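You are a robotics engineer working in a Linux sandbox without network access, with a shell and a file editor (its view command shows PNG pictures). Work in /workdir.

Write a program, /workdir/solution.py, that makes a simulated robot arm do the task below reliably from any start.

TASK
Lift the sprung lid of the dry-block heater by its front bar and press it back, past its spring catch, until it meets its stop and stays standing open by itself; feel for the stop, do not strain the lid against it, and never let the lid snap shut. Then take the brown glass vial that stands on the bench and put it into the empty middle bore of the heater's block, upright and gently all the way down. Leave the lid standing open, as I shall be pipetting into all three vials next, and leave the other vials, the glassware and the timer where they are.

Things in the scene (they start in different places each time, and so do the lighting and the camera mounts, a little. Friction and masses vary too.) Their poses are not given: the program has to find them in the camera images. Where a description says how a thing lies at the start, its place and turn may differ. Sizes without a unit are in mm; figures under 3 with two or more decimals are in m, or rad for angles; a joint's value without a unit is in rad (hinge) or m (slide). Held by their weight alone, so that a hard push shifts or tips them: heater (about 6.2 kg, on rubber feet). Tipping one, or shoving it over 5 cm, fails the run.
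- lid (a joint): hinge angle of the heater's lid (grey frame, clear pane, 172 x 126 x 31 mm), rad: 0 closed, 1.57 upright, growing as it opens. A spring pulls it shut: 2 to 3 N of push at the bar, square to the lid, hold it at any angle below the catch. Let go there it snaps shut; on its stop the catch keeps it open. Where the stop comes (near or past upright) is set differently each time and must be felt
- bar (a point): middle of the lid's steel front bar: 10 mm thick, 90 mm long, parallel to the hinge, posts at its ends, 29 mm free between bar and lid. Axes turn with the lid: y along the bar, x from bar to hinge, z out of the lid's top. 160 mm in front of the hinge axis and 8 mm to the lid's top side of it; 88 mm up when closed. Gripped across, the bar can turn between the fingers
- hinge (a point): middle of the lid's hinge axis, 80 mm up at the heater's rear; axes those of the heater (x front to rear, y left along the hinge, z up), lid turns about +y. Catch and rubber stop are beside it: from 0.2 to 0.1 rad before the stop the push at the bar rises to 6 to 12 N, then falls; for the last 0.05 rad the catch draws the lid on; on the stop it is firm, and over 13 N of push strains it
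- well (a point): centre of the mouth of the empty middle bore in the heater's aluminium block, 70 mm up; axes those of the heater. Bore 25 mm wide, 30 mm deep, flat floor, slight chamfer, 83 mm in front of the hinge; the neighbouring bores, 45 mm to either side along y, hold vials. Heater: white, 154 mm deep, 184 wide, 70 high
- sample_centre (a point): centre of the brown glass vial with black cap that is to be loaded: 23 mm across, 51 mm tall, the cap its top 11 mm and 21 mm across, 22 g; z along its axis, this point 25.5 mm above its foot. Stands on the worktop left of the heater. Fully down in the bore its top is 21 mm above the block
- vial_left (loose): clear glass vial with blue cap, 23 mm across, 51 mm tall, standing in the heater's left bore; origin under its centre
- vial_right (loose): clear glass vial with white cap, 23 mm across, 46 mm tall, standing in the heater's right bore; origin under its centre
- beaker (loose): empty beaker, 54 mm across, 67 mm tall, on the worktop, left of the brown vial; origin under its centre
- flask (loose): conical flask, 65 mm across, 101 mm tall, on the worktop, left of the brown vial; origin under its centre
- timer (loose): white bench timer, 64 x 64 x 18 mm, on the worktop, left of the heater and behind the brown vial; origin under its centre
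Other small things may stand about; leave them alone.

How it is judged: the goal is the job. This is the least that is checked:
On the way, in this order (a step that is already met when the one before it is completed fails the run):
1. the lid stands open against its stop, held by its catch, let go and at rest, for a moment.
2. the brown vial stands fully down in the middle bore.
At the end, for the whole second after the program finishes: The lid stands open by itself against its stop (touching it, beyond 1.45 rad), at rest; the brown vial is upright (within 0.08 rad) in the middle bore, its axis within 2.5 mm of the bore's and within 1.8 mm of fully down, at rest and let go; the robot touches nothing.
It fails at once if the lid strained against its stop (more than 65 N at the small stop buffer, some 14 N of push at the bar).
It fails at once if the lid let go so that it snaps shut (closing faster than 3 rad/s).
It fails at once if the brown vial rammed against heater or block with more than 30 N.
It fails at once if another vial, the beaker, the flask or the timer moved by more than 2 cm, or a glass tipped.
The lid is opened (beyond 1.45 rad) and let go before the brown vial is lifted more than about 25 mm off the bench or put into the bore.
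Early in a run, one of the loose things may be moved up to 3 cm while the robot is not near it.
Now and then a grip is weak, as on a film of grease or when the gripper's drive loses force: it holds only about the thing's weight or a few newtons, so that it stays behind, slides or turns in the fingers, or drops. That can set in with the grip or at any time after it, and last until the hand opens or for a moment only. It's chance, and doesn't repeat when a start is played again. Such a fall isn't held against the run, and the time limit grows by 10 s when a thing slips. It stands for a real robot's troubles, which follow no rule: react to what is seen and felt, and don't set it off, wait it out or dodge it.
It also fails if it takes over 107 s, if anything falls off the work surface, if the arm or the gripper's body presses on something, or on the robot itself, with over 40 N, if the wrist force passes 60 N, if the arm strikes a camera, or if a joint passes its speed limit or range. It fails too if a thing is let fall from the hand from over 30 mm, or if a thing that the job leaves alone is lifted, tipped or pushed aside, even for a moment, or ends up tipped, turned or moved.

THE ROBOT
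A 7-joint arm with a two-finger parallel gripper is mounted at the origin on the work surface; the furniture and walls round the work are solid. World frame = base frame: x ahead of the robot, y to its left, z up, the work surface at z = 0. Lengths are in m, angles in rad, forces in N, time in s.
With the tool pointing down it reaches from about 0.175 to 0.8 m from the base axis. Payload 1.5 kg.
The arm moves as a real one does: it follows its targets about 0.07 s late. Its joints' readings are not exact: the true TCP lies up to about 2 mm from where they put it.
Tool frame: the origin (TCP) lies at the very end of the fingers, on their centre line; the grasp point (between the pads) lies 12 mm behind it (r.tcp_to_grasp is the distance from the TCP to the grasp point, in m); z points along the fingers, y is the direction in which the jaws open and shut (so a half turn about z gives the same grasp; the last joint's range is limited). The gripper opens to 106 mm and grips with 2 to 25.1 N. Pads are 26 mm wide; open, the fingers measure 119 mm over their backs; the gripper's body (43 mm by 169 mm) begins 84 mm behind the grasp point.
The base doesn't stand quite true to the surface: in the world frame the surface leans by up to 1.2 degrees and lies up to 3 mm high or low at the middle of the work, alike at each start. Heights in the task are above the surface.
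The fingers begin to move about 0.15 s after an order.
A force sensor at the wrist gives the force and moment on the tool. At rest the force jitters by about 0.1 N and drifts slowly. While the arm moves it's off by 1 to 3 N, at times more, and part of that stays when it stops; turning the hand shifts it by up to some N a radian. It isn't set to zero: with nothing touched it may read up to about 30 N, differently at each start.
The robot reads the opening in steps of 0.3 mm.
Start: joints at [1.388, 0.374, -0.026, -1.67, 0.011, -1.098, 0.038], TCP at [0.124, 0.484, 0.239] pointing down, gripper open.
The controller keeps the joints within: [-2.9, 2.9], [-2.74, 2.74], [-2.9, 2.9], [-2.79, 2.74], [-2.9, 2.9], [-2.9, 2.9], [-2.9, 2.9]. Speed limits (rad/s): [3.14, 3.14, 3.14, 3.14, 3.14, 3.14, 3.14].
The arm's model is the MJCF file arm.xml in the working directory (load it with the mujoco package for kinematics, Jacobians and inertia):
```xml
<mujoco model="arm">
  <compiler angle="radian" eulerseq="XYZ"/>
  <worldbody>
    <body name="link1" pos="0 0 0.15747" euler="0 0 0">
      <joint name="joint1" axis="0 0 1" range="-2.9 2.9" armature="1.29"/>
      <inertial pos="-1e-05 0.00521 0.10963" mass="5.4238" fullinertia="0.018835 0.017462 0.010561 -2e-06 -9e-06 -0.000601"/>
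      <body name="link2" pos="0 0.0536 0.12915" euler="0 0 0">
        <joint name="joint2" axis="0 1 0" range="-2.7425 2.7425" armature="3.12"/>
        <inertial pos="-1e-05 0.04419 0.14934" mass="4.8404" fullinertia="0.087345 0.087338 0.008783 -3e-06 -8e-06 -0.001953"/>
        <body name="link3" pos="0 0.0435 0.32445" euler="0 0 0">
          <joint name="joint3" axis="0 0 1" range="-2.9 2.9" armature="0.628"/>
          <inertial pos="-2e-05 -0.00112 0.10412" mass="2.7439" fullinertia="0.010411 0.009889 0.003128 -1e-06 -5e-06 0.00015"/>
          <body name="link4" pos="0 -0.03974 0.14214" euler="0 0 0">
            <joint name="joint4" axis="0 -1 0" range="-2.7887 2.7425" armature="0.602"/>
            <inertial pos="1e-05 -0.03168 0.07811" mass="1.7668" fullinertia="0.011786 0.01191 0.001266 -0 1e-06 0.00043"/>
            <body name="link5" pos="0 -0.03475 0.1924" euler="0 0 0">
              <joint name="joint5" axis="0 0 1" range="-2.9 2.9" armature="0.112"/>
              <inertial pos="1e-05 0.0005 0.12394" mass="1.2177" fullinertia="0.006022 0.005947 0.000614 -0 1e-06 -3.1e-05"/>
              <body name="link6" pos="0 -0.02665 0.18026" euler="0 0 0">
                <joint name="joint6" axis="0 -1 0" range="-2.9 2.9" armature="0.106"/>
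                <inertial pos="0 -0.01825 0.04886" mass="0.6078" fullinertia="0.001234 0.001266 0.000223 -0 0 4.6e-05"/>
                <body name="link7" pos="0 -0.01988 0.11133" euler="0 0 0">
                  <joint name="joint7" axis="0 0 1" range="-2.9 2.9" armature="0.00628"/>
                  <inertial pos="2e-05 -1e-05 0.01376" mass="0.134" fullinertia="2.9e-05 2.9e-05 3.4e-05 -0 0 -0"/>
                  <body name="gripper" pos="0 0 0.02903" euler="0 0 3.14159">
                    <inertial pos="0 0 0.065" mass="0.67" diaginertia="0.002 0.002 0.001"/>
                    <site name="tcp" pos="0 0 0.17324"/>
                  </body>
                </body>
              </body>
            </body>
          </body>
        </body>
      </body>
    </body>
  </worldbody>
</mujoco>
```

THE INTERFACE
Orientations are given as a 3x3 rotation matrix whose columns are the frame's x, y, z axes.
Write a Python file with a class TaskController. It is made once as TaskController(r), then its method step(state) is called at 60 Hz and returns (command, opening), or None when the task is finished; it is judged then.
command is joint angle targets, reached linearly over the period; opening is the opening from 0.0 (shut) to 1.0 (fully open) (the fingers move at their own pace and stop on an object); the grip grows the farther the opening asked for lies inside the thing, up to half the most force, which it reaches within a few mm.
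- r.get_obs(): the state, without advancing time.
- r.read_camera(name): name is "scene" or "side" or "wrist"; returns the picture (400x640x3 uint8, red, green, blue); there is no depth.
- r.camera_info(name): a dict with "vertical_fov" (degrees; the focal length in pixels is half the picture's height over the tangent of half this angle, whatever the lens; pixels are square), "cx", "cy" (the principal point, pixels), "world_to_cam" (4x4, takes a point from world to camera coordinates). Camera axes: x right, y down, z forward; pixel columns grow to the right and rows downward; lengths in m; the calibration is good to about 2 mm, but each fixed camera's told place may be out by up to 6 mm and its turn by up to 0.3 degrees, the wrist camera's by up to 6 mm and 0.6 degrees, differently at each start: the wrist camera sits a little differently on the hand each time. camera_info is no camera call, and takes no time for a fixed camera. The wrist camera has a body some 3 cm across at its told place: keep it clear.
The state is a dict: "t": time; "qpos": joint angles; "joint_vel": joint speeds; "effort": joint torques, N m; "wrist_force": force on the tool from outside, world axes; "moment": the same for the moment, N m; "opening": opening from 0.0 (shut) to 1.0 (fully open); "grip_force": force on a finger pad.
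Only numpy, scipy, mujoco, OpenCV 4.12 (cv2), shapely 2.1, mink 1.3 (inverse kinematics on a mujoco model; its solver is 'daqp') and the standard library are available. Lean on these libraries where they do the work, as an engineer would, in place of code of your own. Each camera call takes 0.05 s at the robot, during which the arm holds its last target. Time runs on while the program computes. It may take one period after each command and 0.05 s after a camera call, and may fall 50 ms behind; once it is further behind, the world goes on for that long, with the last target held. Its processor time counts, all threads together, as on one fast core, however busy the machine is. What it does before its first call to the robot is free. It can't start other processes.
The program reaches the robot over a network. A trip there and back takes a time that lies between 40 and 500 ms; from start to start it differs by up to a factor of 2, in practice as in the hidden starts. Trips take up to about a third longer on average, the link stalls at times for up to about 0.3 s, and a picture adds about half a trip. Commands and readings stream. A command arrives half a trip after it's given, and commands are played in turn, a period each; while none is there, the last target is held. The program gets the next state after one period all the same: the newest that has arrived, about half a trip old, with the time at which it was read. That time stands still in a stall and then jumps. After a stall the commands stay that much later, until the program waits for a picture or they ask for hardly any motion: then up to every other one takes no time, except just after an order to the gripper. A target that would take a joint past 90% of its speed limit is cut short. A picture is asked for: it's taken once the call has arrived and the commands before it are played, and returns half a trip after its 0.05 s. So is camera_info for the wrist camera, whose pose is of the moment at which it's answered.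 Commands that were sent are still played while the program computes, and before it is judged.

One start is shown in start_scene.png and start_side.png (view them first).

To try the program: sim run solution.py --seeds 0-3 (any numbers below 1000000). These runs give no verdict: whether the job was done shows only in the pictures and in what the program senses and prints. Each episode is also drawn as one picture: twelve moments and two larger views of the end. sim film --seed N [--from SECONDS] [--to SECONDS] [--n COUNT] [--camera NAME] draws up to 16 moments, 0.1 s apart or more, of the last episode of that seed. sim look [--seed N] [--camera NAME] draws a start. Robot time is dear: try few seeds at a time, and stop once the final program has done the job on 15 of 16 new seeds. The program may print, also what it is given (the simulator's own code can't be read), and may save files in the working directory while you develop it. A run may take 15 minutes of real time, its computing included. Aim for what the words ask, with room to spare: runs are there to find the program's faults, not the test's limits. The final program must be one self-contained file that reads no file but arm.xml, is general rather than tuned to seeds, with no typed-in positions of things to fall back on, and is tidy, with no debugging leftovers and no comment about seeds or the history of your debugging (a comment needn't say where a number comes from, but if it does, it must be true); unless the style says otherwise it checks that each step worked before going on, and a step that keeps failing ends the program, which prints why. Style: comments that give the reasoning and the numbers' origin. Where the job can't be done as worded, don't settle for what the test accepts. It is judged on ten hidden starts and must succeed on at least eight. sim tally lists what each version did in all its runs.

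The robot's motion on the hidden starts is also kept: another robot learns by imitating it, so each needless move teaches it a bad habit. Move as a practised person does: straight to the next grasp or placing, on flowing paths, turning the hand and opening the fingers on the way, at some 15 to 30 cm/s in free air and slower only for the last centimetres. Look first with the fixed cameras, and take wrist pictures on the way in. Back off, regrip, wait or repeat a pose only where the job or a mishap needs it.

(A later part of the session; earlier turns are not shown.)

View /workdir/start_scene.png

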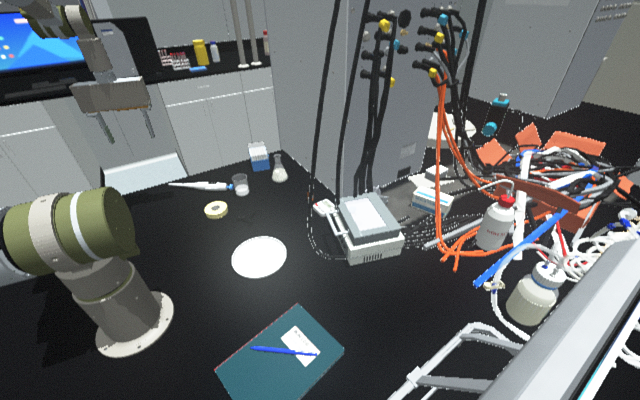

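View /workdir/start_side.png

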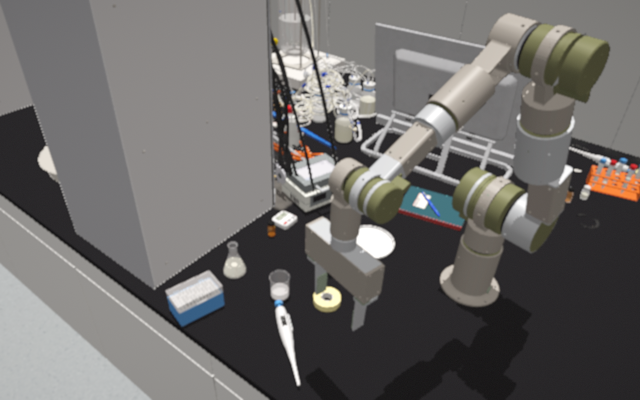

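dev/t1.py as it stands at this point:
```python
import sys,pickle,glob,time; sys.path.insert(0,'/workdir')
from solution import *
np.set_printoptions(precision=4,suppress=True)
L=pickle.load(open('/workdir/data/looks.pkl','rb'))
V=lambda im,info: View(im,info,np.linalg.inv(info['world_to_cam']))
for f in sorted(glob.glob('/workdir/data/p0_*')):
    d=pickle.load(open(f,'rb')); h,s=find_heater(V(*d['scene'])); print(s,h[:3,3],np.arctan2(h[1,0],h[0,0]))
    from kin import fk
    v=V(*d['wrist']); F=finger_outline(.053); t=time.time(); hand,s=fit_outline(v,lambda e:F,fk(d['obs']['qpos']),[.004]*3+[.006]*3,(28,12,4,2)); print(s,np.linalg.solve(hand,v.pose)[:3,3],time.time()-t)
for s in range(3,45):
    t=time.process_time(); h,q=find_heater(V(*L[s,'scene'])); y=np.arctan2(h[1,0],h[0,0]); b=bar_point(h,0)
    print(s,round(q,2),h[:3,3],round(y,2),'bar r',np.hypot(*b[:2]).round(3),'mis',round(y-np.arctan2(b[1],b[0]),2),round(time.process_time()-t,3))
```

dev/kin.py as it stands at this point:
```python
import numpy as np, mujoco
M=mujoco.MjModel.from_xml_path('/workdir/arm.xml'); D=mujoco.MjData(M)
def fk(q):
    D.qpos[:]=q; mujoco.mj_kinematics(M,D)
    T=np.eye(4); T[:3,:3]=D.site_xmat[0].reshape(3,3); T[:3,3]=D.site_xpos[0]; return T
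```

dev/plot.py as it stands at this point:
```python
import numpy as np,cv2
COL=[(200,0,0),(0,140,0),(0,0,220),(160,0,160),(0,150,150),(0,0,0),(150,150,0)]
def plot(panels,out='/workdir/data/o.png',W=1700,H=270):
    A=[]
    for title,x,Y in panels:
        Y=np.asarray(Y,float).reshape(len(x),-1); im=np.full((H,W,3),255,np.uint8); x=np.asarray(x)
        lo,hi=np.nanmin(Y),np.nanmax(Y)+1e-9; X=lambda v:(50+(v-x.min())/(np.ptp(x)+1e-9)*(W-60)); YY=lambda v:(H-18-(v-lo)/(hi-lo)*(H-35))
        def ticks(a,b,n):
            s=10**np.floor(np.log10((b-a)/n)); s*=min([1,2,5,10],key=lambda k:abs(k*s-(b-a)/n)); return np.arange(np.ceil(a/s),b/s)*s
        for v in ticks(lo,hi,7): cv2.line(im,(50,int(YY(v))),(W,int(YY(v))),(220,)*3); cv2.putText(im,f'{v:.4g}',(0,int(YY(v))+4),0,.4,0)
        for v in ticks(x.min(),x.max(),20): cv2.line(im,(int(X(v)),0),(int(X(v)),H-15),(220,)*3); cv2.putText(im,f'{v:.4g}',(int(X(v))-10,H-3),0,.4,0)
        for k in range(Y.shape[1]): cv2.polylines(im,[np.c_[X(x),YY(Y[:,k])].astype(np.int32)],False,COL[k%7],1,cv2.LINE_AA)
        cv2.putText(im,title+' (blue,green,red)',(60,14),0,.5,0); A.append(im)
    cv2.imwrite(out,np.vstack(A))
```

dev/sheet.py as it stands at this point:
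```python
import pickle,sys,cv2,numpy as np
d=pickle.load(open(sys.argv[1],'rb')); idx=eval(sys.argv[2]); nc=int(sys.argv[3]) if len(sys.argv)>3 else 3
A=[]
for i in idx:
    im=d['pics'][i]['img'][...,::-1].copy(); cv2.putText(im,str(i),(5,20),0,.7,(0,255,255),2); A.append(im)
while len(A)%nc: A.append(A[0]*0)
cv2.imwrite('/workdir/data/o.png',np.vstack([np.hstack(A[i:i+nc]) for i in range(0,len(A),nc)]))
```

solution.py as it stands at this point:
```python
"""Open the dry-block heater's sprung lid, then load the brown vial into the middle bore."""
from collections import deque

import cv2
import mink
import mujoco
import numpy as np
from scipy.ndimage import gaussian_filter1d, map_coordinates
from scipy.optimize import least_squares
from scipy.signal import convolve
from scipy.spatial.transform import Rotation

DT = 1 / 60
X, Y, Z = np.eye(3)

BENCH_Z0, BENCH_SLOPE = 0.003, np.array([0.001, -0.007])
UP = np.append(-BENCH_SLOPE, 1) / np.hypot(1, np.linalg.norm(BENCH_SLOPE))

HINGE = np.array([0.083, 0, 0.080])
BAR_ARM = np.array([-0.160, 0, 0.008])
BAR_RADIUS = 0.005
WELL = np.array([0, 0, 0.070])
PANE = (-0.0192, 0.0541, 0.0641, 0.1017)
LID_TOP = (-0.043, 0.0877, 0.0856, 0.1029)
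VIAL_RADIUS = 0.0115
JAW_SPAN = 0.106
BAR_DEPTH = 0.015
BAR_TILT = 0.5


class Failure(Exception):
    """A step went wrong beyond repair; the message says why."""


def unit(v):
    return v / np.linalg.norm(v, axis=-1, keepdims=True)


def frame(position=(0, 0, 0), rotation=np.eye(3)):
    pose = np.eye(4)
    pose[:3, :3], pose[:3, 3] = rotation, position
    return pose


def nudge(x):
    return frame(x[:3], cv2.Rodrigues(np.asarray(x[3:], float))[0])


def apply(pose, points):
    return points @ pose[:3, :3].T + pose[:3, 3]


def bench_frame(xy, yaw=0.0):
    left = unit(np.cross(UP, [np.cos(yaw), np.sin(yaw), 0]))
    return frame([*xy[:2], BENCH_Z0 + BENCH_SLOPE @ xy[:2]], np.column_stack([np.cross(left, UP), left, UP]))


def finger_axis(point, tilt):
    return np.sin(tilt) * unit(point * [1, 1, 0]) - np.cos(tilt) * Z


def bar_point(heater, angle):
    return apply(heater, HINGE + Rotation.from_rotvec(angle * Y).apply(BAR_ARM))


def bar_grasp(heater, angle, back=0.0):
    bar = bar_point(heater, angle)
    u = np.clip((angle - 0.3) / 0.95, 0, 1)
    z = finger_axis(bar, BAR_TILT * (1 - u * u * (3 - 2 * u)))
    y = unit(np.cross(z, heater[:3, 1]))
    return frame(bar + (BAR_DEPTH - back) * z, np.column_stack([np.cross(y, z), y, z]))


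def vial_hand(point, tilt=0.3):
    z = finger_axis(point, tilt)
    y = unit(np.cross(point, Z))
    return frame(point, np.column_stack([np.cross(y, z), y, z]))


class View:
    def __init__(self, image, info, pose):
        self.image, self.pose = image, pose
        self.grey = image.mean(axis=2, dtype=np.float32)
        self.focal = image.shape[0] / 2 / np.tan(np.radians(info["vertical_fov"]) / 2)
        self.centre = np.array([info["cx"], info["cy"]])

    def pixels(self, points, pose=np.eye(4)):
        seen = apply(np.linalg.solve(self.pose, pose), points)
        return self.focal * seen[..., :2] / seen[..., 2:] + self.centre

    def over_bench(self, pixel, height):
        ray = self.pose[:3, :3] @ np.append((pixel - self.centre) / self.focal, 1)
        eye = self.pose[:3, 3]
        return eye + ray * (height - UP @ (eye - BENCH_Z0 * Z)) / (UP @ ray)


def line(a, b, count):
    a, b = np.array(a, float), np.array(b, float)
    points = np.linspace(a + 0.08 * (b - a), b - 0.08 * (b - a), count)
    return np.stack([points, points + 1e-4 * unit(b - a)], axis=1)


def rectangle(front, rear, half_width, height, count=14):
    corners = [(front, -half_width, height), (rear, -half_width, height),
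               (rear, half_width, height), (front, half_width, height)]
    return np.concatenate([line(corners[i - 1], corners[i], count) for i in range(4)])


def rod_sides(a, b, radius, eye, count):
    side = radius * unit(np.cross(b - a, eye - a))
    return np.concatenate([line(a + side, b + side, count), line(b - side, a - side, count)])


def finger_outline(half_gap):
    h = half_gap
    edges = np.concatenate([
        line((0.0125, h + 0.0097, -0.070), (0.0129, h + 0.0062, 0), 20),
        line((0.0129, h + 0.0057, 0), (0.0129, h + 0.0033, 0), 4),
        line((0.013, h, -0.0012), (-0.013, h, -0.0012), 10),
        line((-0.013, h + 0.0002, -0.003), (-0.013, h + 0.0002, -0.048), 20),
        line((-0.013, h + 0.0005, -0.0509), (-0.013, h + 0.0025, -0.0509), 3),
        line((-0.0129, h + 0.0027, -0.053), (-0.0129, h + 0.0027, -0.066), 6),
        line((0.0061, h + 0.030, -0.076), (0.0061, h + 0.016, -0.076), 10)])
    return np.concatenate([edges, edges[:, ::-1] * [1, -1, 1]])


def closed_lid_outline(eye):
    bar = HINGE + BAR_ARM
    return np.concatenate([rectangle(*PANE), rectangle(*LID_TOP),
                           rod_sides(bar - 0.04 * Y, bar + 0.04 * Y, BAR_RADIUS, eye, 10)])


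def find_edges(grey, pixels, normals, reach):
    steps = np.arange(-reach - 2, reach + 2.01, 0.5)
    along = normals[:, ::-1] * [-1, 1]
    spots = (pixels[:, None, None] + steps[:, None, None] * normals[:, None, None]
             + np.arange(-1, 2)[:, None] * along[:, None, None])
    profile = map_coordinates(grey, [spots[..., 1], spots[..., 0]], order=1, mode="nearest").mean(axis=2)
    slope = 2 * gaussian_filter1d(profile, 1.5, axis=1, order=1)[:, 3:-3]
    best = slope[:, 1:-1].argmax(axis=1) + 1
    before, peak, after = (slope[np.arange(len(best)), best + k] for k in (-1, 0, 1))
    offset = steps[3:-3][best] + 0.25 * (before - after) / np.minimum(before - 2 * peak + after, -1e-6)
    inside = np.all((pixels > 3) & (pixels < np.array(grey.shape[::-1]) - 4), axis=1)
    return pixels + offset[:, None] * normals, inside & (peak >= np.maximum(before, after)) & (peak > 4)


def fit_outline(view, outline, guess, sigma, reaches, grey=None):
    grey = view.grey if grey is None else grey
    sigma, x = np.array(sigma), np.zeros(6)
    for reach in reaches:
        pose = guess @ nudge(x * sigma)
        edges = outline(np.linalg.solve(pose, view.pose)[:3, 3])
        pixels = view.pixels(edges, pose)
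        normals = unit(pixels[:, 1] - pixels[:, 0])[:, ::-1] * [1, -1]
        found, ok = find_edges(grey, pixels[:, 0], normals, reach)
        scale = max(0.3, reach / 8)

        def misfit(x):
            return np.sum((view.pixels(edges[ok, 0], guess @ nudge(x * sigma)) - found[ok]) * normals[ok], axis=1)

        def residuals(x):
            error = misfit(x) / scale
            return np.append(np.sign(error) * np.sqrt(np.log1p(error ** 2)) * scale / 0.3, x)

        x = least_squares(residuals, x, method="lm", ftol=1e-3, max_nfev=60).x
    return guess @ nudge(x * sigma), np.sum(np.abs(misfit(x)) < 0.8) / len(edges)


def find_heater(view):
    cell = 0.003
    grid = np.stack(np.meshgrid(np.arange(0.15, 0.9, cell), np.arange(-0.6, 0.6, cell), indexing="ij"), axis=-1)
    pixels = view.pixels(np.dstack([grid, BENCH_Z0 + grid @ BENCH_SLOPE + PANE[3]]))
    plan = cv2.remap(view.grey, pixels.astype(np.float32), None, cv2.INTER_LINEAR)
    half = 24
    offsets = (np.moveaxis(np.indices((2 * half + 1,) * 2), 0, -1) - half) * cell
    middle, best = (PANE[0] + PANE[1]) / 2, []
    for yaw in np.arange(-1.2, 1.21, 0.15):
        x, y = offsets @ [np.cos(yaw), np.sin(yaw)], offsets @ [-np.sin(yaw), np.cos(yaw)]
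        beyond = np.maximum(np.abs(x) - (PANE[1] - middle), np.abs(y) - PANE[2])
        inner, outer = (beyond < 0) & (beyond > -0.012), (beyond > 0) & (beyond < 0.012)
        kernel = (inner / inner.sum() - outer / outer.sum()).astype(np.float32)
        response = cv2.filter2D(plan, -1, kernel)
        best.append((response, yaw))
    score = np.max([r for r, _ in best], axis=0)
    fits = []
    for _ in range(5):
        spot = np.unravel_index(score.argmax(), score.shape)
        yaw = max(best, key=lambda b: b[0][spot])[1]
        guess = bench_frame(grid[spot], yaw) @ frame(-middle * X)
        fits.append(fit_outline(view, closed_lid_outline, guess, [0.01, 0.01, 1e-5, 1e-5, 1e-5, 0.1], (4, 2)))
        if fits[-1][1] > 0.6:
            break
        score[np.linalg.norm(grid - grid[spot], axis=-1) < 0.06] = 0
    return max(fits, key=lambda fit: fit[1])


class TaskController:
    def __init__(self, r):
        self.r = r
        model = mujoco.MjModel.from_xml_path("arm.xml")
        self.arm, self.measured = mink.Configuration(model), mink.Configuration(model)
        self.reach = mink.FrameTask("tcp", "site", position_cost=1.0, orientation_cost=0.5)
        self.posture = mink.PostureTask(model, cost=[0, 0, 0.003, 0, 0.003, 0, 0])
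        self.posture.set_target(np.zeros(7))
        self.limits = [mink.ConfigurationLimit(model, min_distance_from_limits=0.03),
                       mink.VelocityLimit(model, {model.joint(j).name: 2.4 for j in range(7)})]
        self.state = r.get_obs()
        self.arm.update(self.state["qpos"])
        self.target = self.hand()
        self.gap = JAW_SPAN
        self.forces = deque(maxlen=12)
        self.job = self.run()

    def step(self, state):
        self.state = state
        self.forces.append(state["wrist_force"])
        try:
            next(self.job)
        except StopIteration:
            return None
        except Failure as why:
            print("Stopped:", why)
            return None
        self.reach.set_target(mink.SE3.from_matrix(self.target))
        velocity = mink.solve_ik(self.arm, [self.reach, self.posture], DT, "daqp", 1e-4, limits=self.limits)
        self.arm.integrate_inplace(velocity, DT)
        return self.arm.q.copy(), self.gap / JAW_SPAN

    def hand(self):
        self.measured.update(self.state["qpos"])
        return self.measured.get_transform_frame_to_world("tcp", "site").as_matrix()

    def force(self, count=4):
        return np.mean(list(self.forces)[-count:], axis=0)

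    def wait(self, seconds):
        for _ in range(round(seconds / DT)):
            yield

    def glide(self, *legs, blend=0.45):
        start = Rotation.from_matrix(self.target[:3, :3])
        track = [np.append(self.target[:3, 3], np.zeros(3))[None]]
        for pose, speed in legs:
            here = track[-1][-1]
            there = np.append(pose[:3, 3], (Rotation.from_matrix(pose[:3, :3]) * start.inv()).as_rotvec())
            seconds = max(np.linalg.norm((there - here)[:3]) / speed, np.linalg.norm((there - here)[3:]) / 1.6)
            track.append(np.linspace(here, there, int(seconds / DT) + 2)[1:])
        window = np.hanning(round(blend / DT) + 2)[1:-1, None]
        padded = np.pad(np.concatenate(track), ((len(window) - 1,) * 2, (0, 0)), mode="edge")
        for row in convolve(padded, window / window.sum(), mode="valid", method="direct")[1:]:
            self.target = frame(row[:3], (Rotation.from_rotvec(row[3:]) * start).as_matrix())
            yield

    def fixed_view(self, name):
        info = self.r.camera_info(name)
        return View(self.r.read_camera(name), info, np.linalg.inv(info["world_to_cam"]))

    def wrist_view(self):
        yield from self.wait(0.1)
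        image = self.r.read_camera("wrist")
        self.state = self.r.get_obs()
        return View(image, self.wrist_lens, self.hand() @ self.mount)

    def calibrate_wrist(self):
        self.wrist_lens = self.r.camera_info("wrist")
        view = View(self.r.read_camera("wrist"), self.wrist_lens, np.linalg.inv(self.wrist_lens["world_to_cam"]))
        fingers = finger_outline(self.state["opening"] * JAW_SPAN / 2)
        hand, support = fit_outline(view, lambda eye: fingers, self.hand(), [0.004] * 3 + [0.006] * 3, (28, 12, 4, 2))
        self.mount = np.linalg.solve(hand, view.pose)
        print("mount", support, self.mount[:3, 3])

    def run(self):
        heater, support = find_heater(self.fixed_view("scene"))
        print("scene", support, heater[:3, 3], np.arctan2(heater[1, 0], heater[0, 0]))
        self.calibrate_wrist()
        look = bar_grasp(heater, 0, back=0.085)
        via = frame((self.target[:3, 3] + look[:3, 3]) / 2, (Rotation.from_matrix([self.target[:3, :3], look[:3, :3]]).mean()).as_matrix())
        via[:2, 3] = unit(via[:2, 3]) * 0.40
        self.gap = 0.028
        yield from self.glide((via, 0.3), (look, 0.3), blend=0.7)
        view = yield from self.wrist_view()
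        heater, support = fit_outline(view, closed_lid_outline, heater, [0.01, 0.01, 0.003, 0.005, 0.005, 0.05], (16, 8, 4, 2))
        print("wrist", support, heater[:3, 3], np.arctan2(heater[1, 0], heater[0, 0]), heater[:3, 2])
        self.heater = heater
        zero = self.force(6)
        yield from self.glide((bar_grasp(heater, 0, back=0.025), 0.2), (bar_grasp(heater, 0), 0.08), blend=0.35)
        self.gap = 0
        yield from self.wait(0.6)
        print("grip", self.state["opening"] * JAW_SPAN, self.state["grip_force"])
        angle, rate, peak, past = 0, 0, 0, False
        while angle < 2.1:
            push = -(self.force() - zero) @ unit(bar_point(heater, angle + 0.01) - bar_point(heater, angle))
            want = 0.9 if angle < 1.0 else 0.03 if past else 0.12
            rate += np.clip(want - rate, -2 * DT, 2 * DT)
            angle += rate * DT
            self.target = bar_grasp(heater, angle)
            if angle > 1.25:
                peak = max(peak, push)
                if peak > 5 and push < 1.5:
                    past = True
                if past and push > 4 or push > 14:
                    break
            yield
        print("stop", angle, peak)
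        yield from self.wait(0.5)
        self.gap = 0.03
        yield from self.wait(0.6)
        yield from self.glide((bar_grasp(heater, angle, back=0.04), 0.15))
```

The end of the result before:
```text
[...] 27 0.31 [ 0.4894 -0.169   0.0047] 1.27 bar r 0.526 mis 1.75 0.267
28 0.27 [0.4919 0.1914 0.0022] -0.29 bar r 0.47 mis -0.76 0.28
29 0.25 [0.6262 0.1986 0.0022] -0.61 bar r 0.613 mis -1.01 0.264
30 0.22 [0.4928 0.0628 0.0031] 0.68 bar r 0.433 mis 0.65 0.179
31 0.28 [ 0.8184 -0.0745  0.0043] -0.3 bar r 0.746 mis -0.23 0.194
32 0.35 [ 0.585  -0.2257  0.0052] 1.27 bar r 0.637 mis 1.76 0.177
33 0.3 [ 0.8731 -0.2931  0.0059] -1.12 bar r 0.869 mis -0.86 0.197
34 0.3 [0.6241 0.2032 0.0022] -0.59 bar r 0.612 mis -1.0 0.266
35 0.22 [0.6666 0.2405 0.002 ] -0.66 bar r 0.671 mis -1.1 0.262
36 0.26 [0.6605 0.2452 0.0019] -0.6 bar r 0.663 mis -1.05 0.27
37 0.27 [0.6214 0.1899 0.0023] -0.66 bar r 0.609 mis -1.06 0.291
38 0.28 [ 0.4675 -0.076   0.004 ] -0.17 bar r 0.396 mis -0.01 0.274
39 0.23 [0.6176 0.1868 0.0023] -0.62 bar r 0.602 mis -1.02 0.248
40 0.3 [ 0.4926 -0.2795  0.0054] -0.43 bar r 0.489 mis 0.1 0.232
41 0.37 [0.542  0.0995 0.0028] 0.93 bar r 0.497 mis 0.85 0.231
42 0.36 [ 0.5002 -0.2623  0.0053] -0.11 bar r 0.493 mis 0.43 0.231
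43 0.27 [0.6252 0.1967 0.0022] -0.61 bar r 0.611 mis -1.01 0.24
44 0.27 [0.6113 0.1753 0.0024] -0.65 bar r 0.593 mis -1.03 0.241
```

```bash
cd /workdir; python - <<'E'
s=open('solution.py').read()
a=s.index('def find_heater'); b=s.index('class TaskController')
s=s[:a]+'''def find_heater(view):
    cell = 0.002
    origin = np.array([0.1, -0.7])
    grid = origin + cell * np.moveaxis(np.indices((400, 700)), 0, -1)
    pixels = view.pixels(np.dstack([grid, BENCH_Z0 + grid @ BENCH_SLOPE + PANE[3]]))
    plan = cv2.remap(view.grey, pixels.astype(np.float32), None, cv2.INTER_LINEAR).T
    size = np.array([PANE[1] - PANE[0], 2 * PANE[2]])
    blobs = []
    for level in range(110, 255, 8):
        mask = cv2.morphologyEx((plan > level).astype(np.uint8), cv2.MORPH_OPEN, np.ones((3, 3)))
        for contour in cv2.findContours(mask, cv2.RETR_LIST, cv2.CHAIN_APPROX_SIMPLE)[0]:
            area = cv2.contourArea(contour) * cell ** 2 / size.prod()
            if 0.6 < area < 1.4:
                corners = origin + cell * cv2.boxPoints(cv2.minAreaRect(contour))
                short, long = sorted(np.diff(corners[:3], axis=0), key=np.linalg.norm)
                misfit = np.abs(np.linalg.norm([short, long], axis=1) / size - 1).sum() + abs(area - 1)
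                middle = corners.mean(axis=0)
                rear = short * np.sign(short @ middle)
                blobs.append((misfit, bench_frame(middle, np.arctan2(rear[1], rear[0]))))
    best = (None, 0)
    for _, pose in sorted(blobs, key=lambda blob: blob[0])[:4]:
        guess = pose @ frame(-(PANE[0] + PANE[1]) / 2 * X)
        fit = fit_outline(view, closed_lid_outline, guess, [0.01, 0.01, 1e-5, 1e-5, 1e-5, 0.1], (3, 2))
        best = max(best, fit, key=lambda f: f[1])
        if best[1] > 0.5:
            break
    return best


'''+s[b:]
open('solution.py','w').write(s)
E
cd dev; OMP_NUM_THREADS=1 OPENBLAS_NUM_THREADS=1 python t1.py
```

```text
0.9545454545454546 [ 0.5112 -0.2576  0.0053] -0.4483308346643801
0.9178082191780822 [ 0.0797 -0.0005 -0.1513] 0.02685689926147461
0.8863636363636364 [ 0.5285 -0.1108  0.0043] 0.017757933738550988
0.9383561643835616 [ 0.0784  0.006  -0.1527] 0.02695155143737793
3 0.92 [ 0.5155 -0.114   0.0043] -0.17 bar r 0.451 mis 0.06 0.092
4 0.96 [ 0.514  -0.2658  0.0054] -0.42 bar r 0.501 mis 0.07 0.079
5 0.98 [ 0.4975 -0.2489  0.0052] -0.32 bar r 0.48 mis 0.17 0.084
6 0.97 [ 0.4872 -0.2018  0.0049] -0.27 bar r 0.451 mis 0.14 0.08
7 0.95 [ 0.5811 -0.256   0.0054] -0.35 bar r 0.558 mis 0.08 0.089
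8 0.96 [ 0.5975 -0.1188  0.0044] -0.07 bar r 0.533 mis 0.15 0.076
9 0.97 [ 0.5461 -0.1493  0.0046] -0.07 bar r 0.491 mis 0.23 0.085
10 0.94 [ 0.6024 -0.1503  0.0047] -0.38 bar r 0.544 mis -0.16 0.081
11 0.89 [ 0.5752 -0.2132  0.0051] -0.44 bar r 0.536 mis -0.1 0.104
12 0.95 [ 0.5517 -0.241   0.0052] -0.37 bar r 0.525 mis 0.05 0.098
13 0.92 [ 0.5552 -0.1859  0.0049] -0.33 bar r 0.508 mis -0.01 0.096
14 0.87 [ 0.5773 -0.1115  0.0044] -0.03 bar r 0.512 mis 0.18 0.096
15 0.85 [ 0.4715 -0.1843  0.0048] -0.43 bar r 0.429 mis -0.07 0.103
16 0.97 [ 0.5901 -0.1069  0.0043] -0.28 bar r 0.523 mis -0.12 0.11
17 0.92 [ 0.5189 -0.2742  0.0054] -0.27 bar r 0.511 mis 0.24 0.114
18 0.9 [ 0.5249 -0.0992  0.0042] -0.41 bar r 0.459 mis -0.27 0.091
19 0.79 [ 0.5794 -0.0851  0.0042] -0.43 bar r 0.512 mis -0.33 0.104
20 0.78 [ 0.52   -0.1534  0.0046] -0.2 bar r 0.465 mis 0.1 0.094
21 0.95 [ 0.4838 -0.2606  0.0053] -0.41 bar r 0.473 mis 0.1 0.093
22 0.97 [ 0.5441 -0.2415  0.0052] -0.13 bar r 0.522 mis 0.33 0.088
23 0.94 [ 0.5415 -0.1011  0.0042] -0.4 bar r 0.476 mis -0.25 0.083
24 0.97 [ 0.5625 -0.2069  0.005 ] -0.2 bar r 0.523 mis 0.17 0.086
25 0.95 [ 0.5436 -0.2131  0.005 ] -0.27 bar r 0.507 mis 0.11 0.086
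26 0.95 [ 0.5891 -0.1688  0.0048] -0.1 bar r 0.537 mis 0.2 0.088
27 0.96 [ 0.4587 -0.1959  0.0048] -0.29 bar r 0.422 mis 0.13 0.083
28 0.96 [ 0.4764 -0.2572  0.0053] -0.44 bar r 0.464 mis 0.06 0.096
29 0.95 [ 0.5125 -0.2628  0.0054] -0.33 bar r 0.5 mis 0.17 0.104
30 0.8 [ 0.5818 -0.1728  0.0048] -0.16 bar r 0.53 mis 0.14 0.093
31 0.96 [ 0.5476 -0.1724  0.0048] -0.22 bar r 0.497 mis 0.09 0.086
32 0.94 [ 0.5829 -0.1561  0.0047] -0.3 bar r 0.526 mis -0.04 0.078
33 0.82 [ 0.5451 -0.1116  0.0043] -0.33 bar r 0.48 mis -0.15 0.105
34 0.87 [ 0.4972 -0.1835  0.0048] -0.13 bar r 0.455 mis 0.26 0.097
35 0.98 [ 0.4517 -0.3009  0.0056] 0.02 bar r 0.481 mis 0.69 0.089
36 0.98 [ 0.5741 -0.1115  0.0044] -0.26 bar r 0.508 mis -0.07 0.083
37 0.96 [ 0.4673 -0.175   0.0047] -0.11 bar r 0.425 mis 0.3 0.073
38 0.85 [ 0.488  -0.1061  0.0042] -0.14 bar r 0.422 mis 0.09 0.082
39 0.94 [ 0.5119 -0.0842  0.0041] -0.31 bar r 0.443 mis -0.17 0.096
40 0.97 [ 0.4702 -0.2462  0.0052] -0.43 bar r 0.454 mis 0.06 0.096
41 0.8 [ 0.4853 -0.135   0.0044] -0.05 bar r 0.429 mis 0.27 0.084
42 0.98 [ 0.4682 -0.2374  0.0051] -0.11 bar r 0.453 mis 0.42 0.079
43 0.98 [ 0.4589 -0.253   0.0052] -0.04 bar r 0.456 mis 0.54 0.082
44 0.86 [ 0.5439 -0.2321  0.0052] 0.03 bar r 0.522 mis 0.49 0.084
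```

```bash
cd /workdir; cat > dev/extra1.py <<'E'

_B0=TaskController
class TaskController(_B0):
    def run(self):
        yield from super().run()
        H=self.heater; hp=lambda x,y,z: apply(H,np.array([x,y,z]))
        self.fixed_view('side')
        self.gap=.04
        for i,p in enumerate([(-.06,0,.25),(-.06,0.03,.16),(-.04,0.05,.15),(-.0,0.0,.15),(-.0,0.0,.12),(-.03,-.03,.125),(-.045,0,.125),(-.06,.1,.2)]):
            yield from self.glide((vial_hand(hp(*p)),.2)); yield from self.wait(.3)
            yield from self.wrist_view()
        self.fixed_view('scene')
        for p in [(.42,-.07,.15),(.44,-.05,.11),(.40,.015,.11),(.44,.08,.11)]:
            yield from self.glide((vial_hand(np.array(p)),.2)); yield from self.wait(.3)
            yield from self.wrist_view()
E
cat solution.py dev/extra1.py dev/harness.py > dev/try.py; sim run dev/try.py --seeds 0
cat > dev/lid.py <<'E'
import sys,pickle,glob; sys.path.insert(0,'/workdir')
from solution import *
from kin import fk; from plot import plot
f=sorted(glob.glob('/workdir/data/run_*'))[int(sys.argv[1])]; d=pickle.load(open(f,'rb')); L=d['log']; H=d['vars']['heater']
t=np.array([l[0]['t'] for l in L]); op=np.array([l[2] for l in L]); i0=np.argmax(op<.1)-30; i1=i0+30+np.argmax(op[i0+30:]>.15)+60; L=L[i0:i1]; t=t[i0:i1]
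def ang(q):
    T=fk(q); b=apply(np.linalg.inv(H),T[:3,3]-BAR_DEPTH*T[:3,2])-HINGE; return np.arctan2(b[2],-b[0])-np.arctan2(.008,.16), np.hypot(b[0],b[2])-.1602
a=np.array([ang(l[0]['qpos']) for l in L]); c=np.array([ang(l[1]) for l in L]); F=np.array([l[0]['wrist_force'] for l in L]); F=(F-F[20:30].mean(0))@H[:3,:3]
th=a[:,0]+.05; push=-(F[:,0]*np.sin(th)+F[:,2]*np.cos(th)); rad=-F[:,0]*np.cos(th)+F[:,2]*np.sin(th)
k=a[:,0]>1.1
plot([('push,radial,side',t,np.c_[push,rad,F[:,1]]),('ang',t,np.c_[a[:,0],c[:,0]].clip(1.1)),('lead mm, radial',t,np.c_[(c[:,0]-a[:,0])*160,a[:,1]*1e3].clip(-10,12)),('opening mm, grip',t,np.c_[[l[0]['opening']*106 for l in L],[l[0]['grip_force'] for l in L]].clip(0,30)),('push vs angle',a[k,0],push[k])])
E
cd dev; python lid.py -1; cp ../data/o.png ../data/o1.png; python sheet.py $(ls ../data/run_* | tail -1) "range(2,17)"
```

View /workdir/data/o1.png

View /workdir/data/o.png

```text
seed 0: ran (34.47 s, 0.1 s of it while the program computed)
  peaks (forces smoothed over 0.04 s; joint_speed as a share of its limit): {'wrist_N': 15.64, 'joint_speed': 0.55}
  printed:
    scene 0.9545454545454546 [ 0.5112 -0.2576  0.0053] -0.4483308346643801
    mount 0.9178082191780822 [ 0.0796 -0.0005 -0.1513]
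    wrist 0.8333333333333334 [ 0.5143 -0.2563  0.0041] -0.44607149193401563 [-0.0005  0.0023  1.    ]
    grip 0.009539799962257029 12.549754679203033
    stop 1.9186666666666679 14.299166149632484
    /workdir/data/run_1799222164592694450.pkl
seed 0 drawn, picture: /workdir/pics/film_4_0.png
1 run
```

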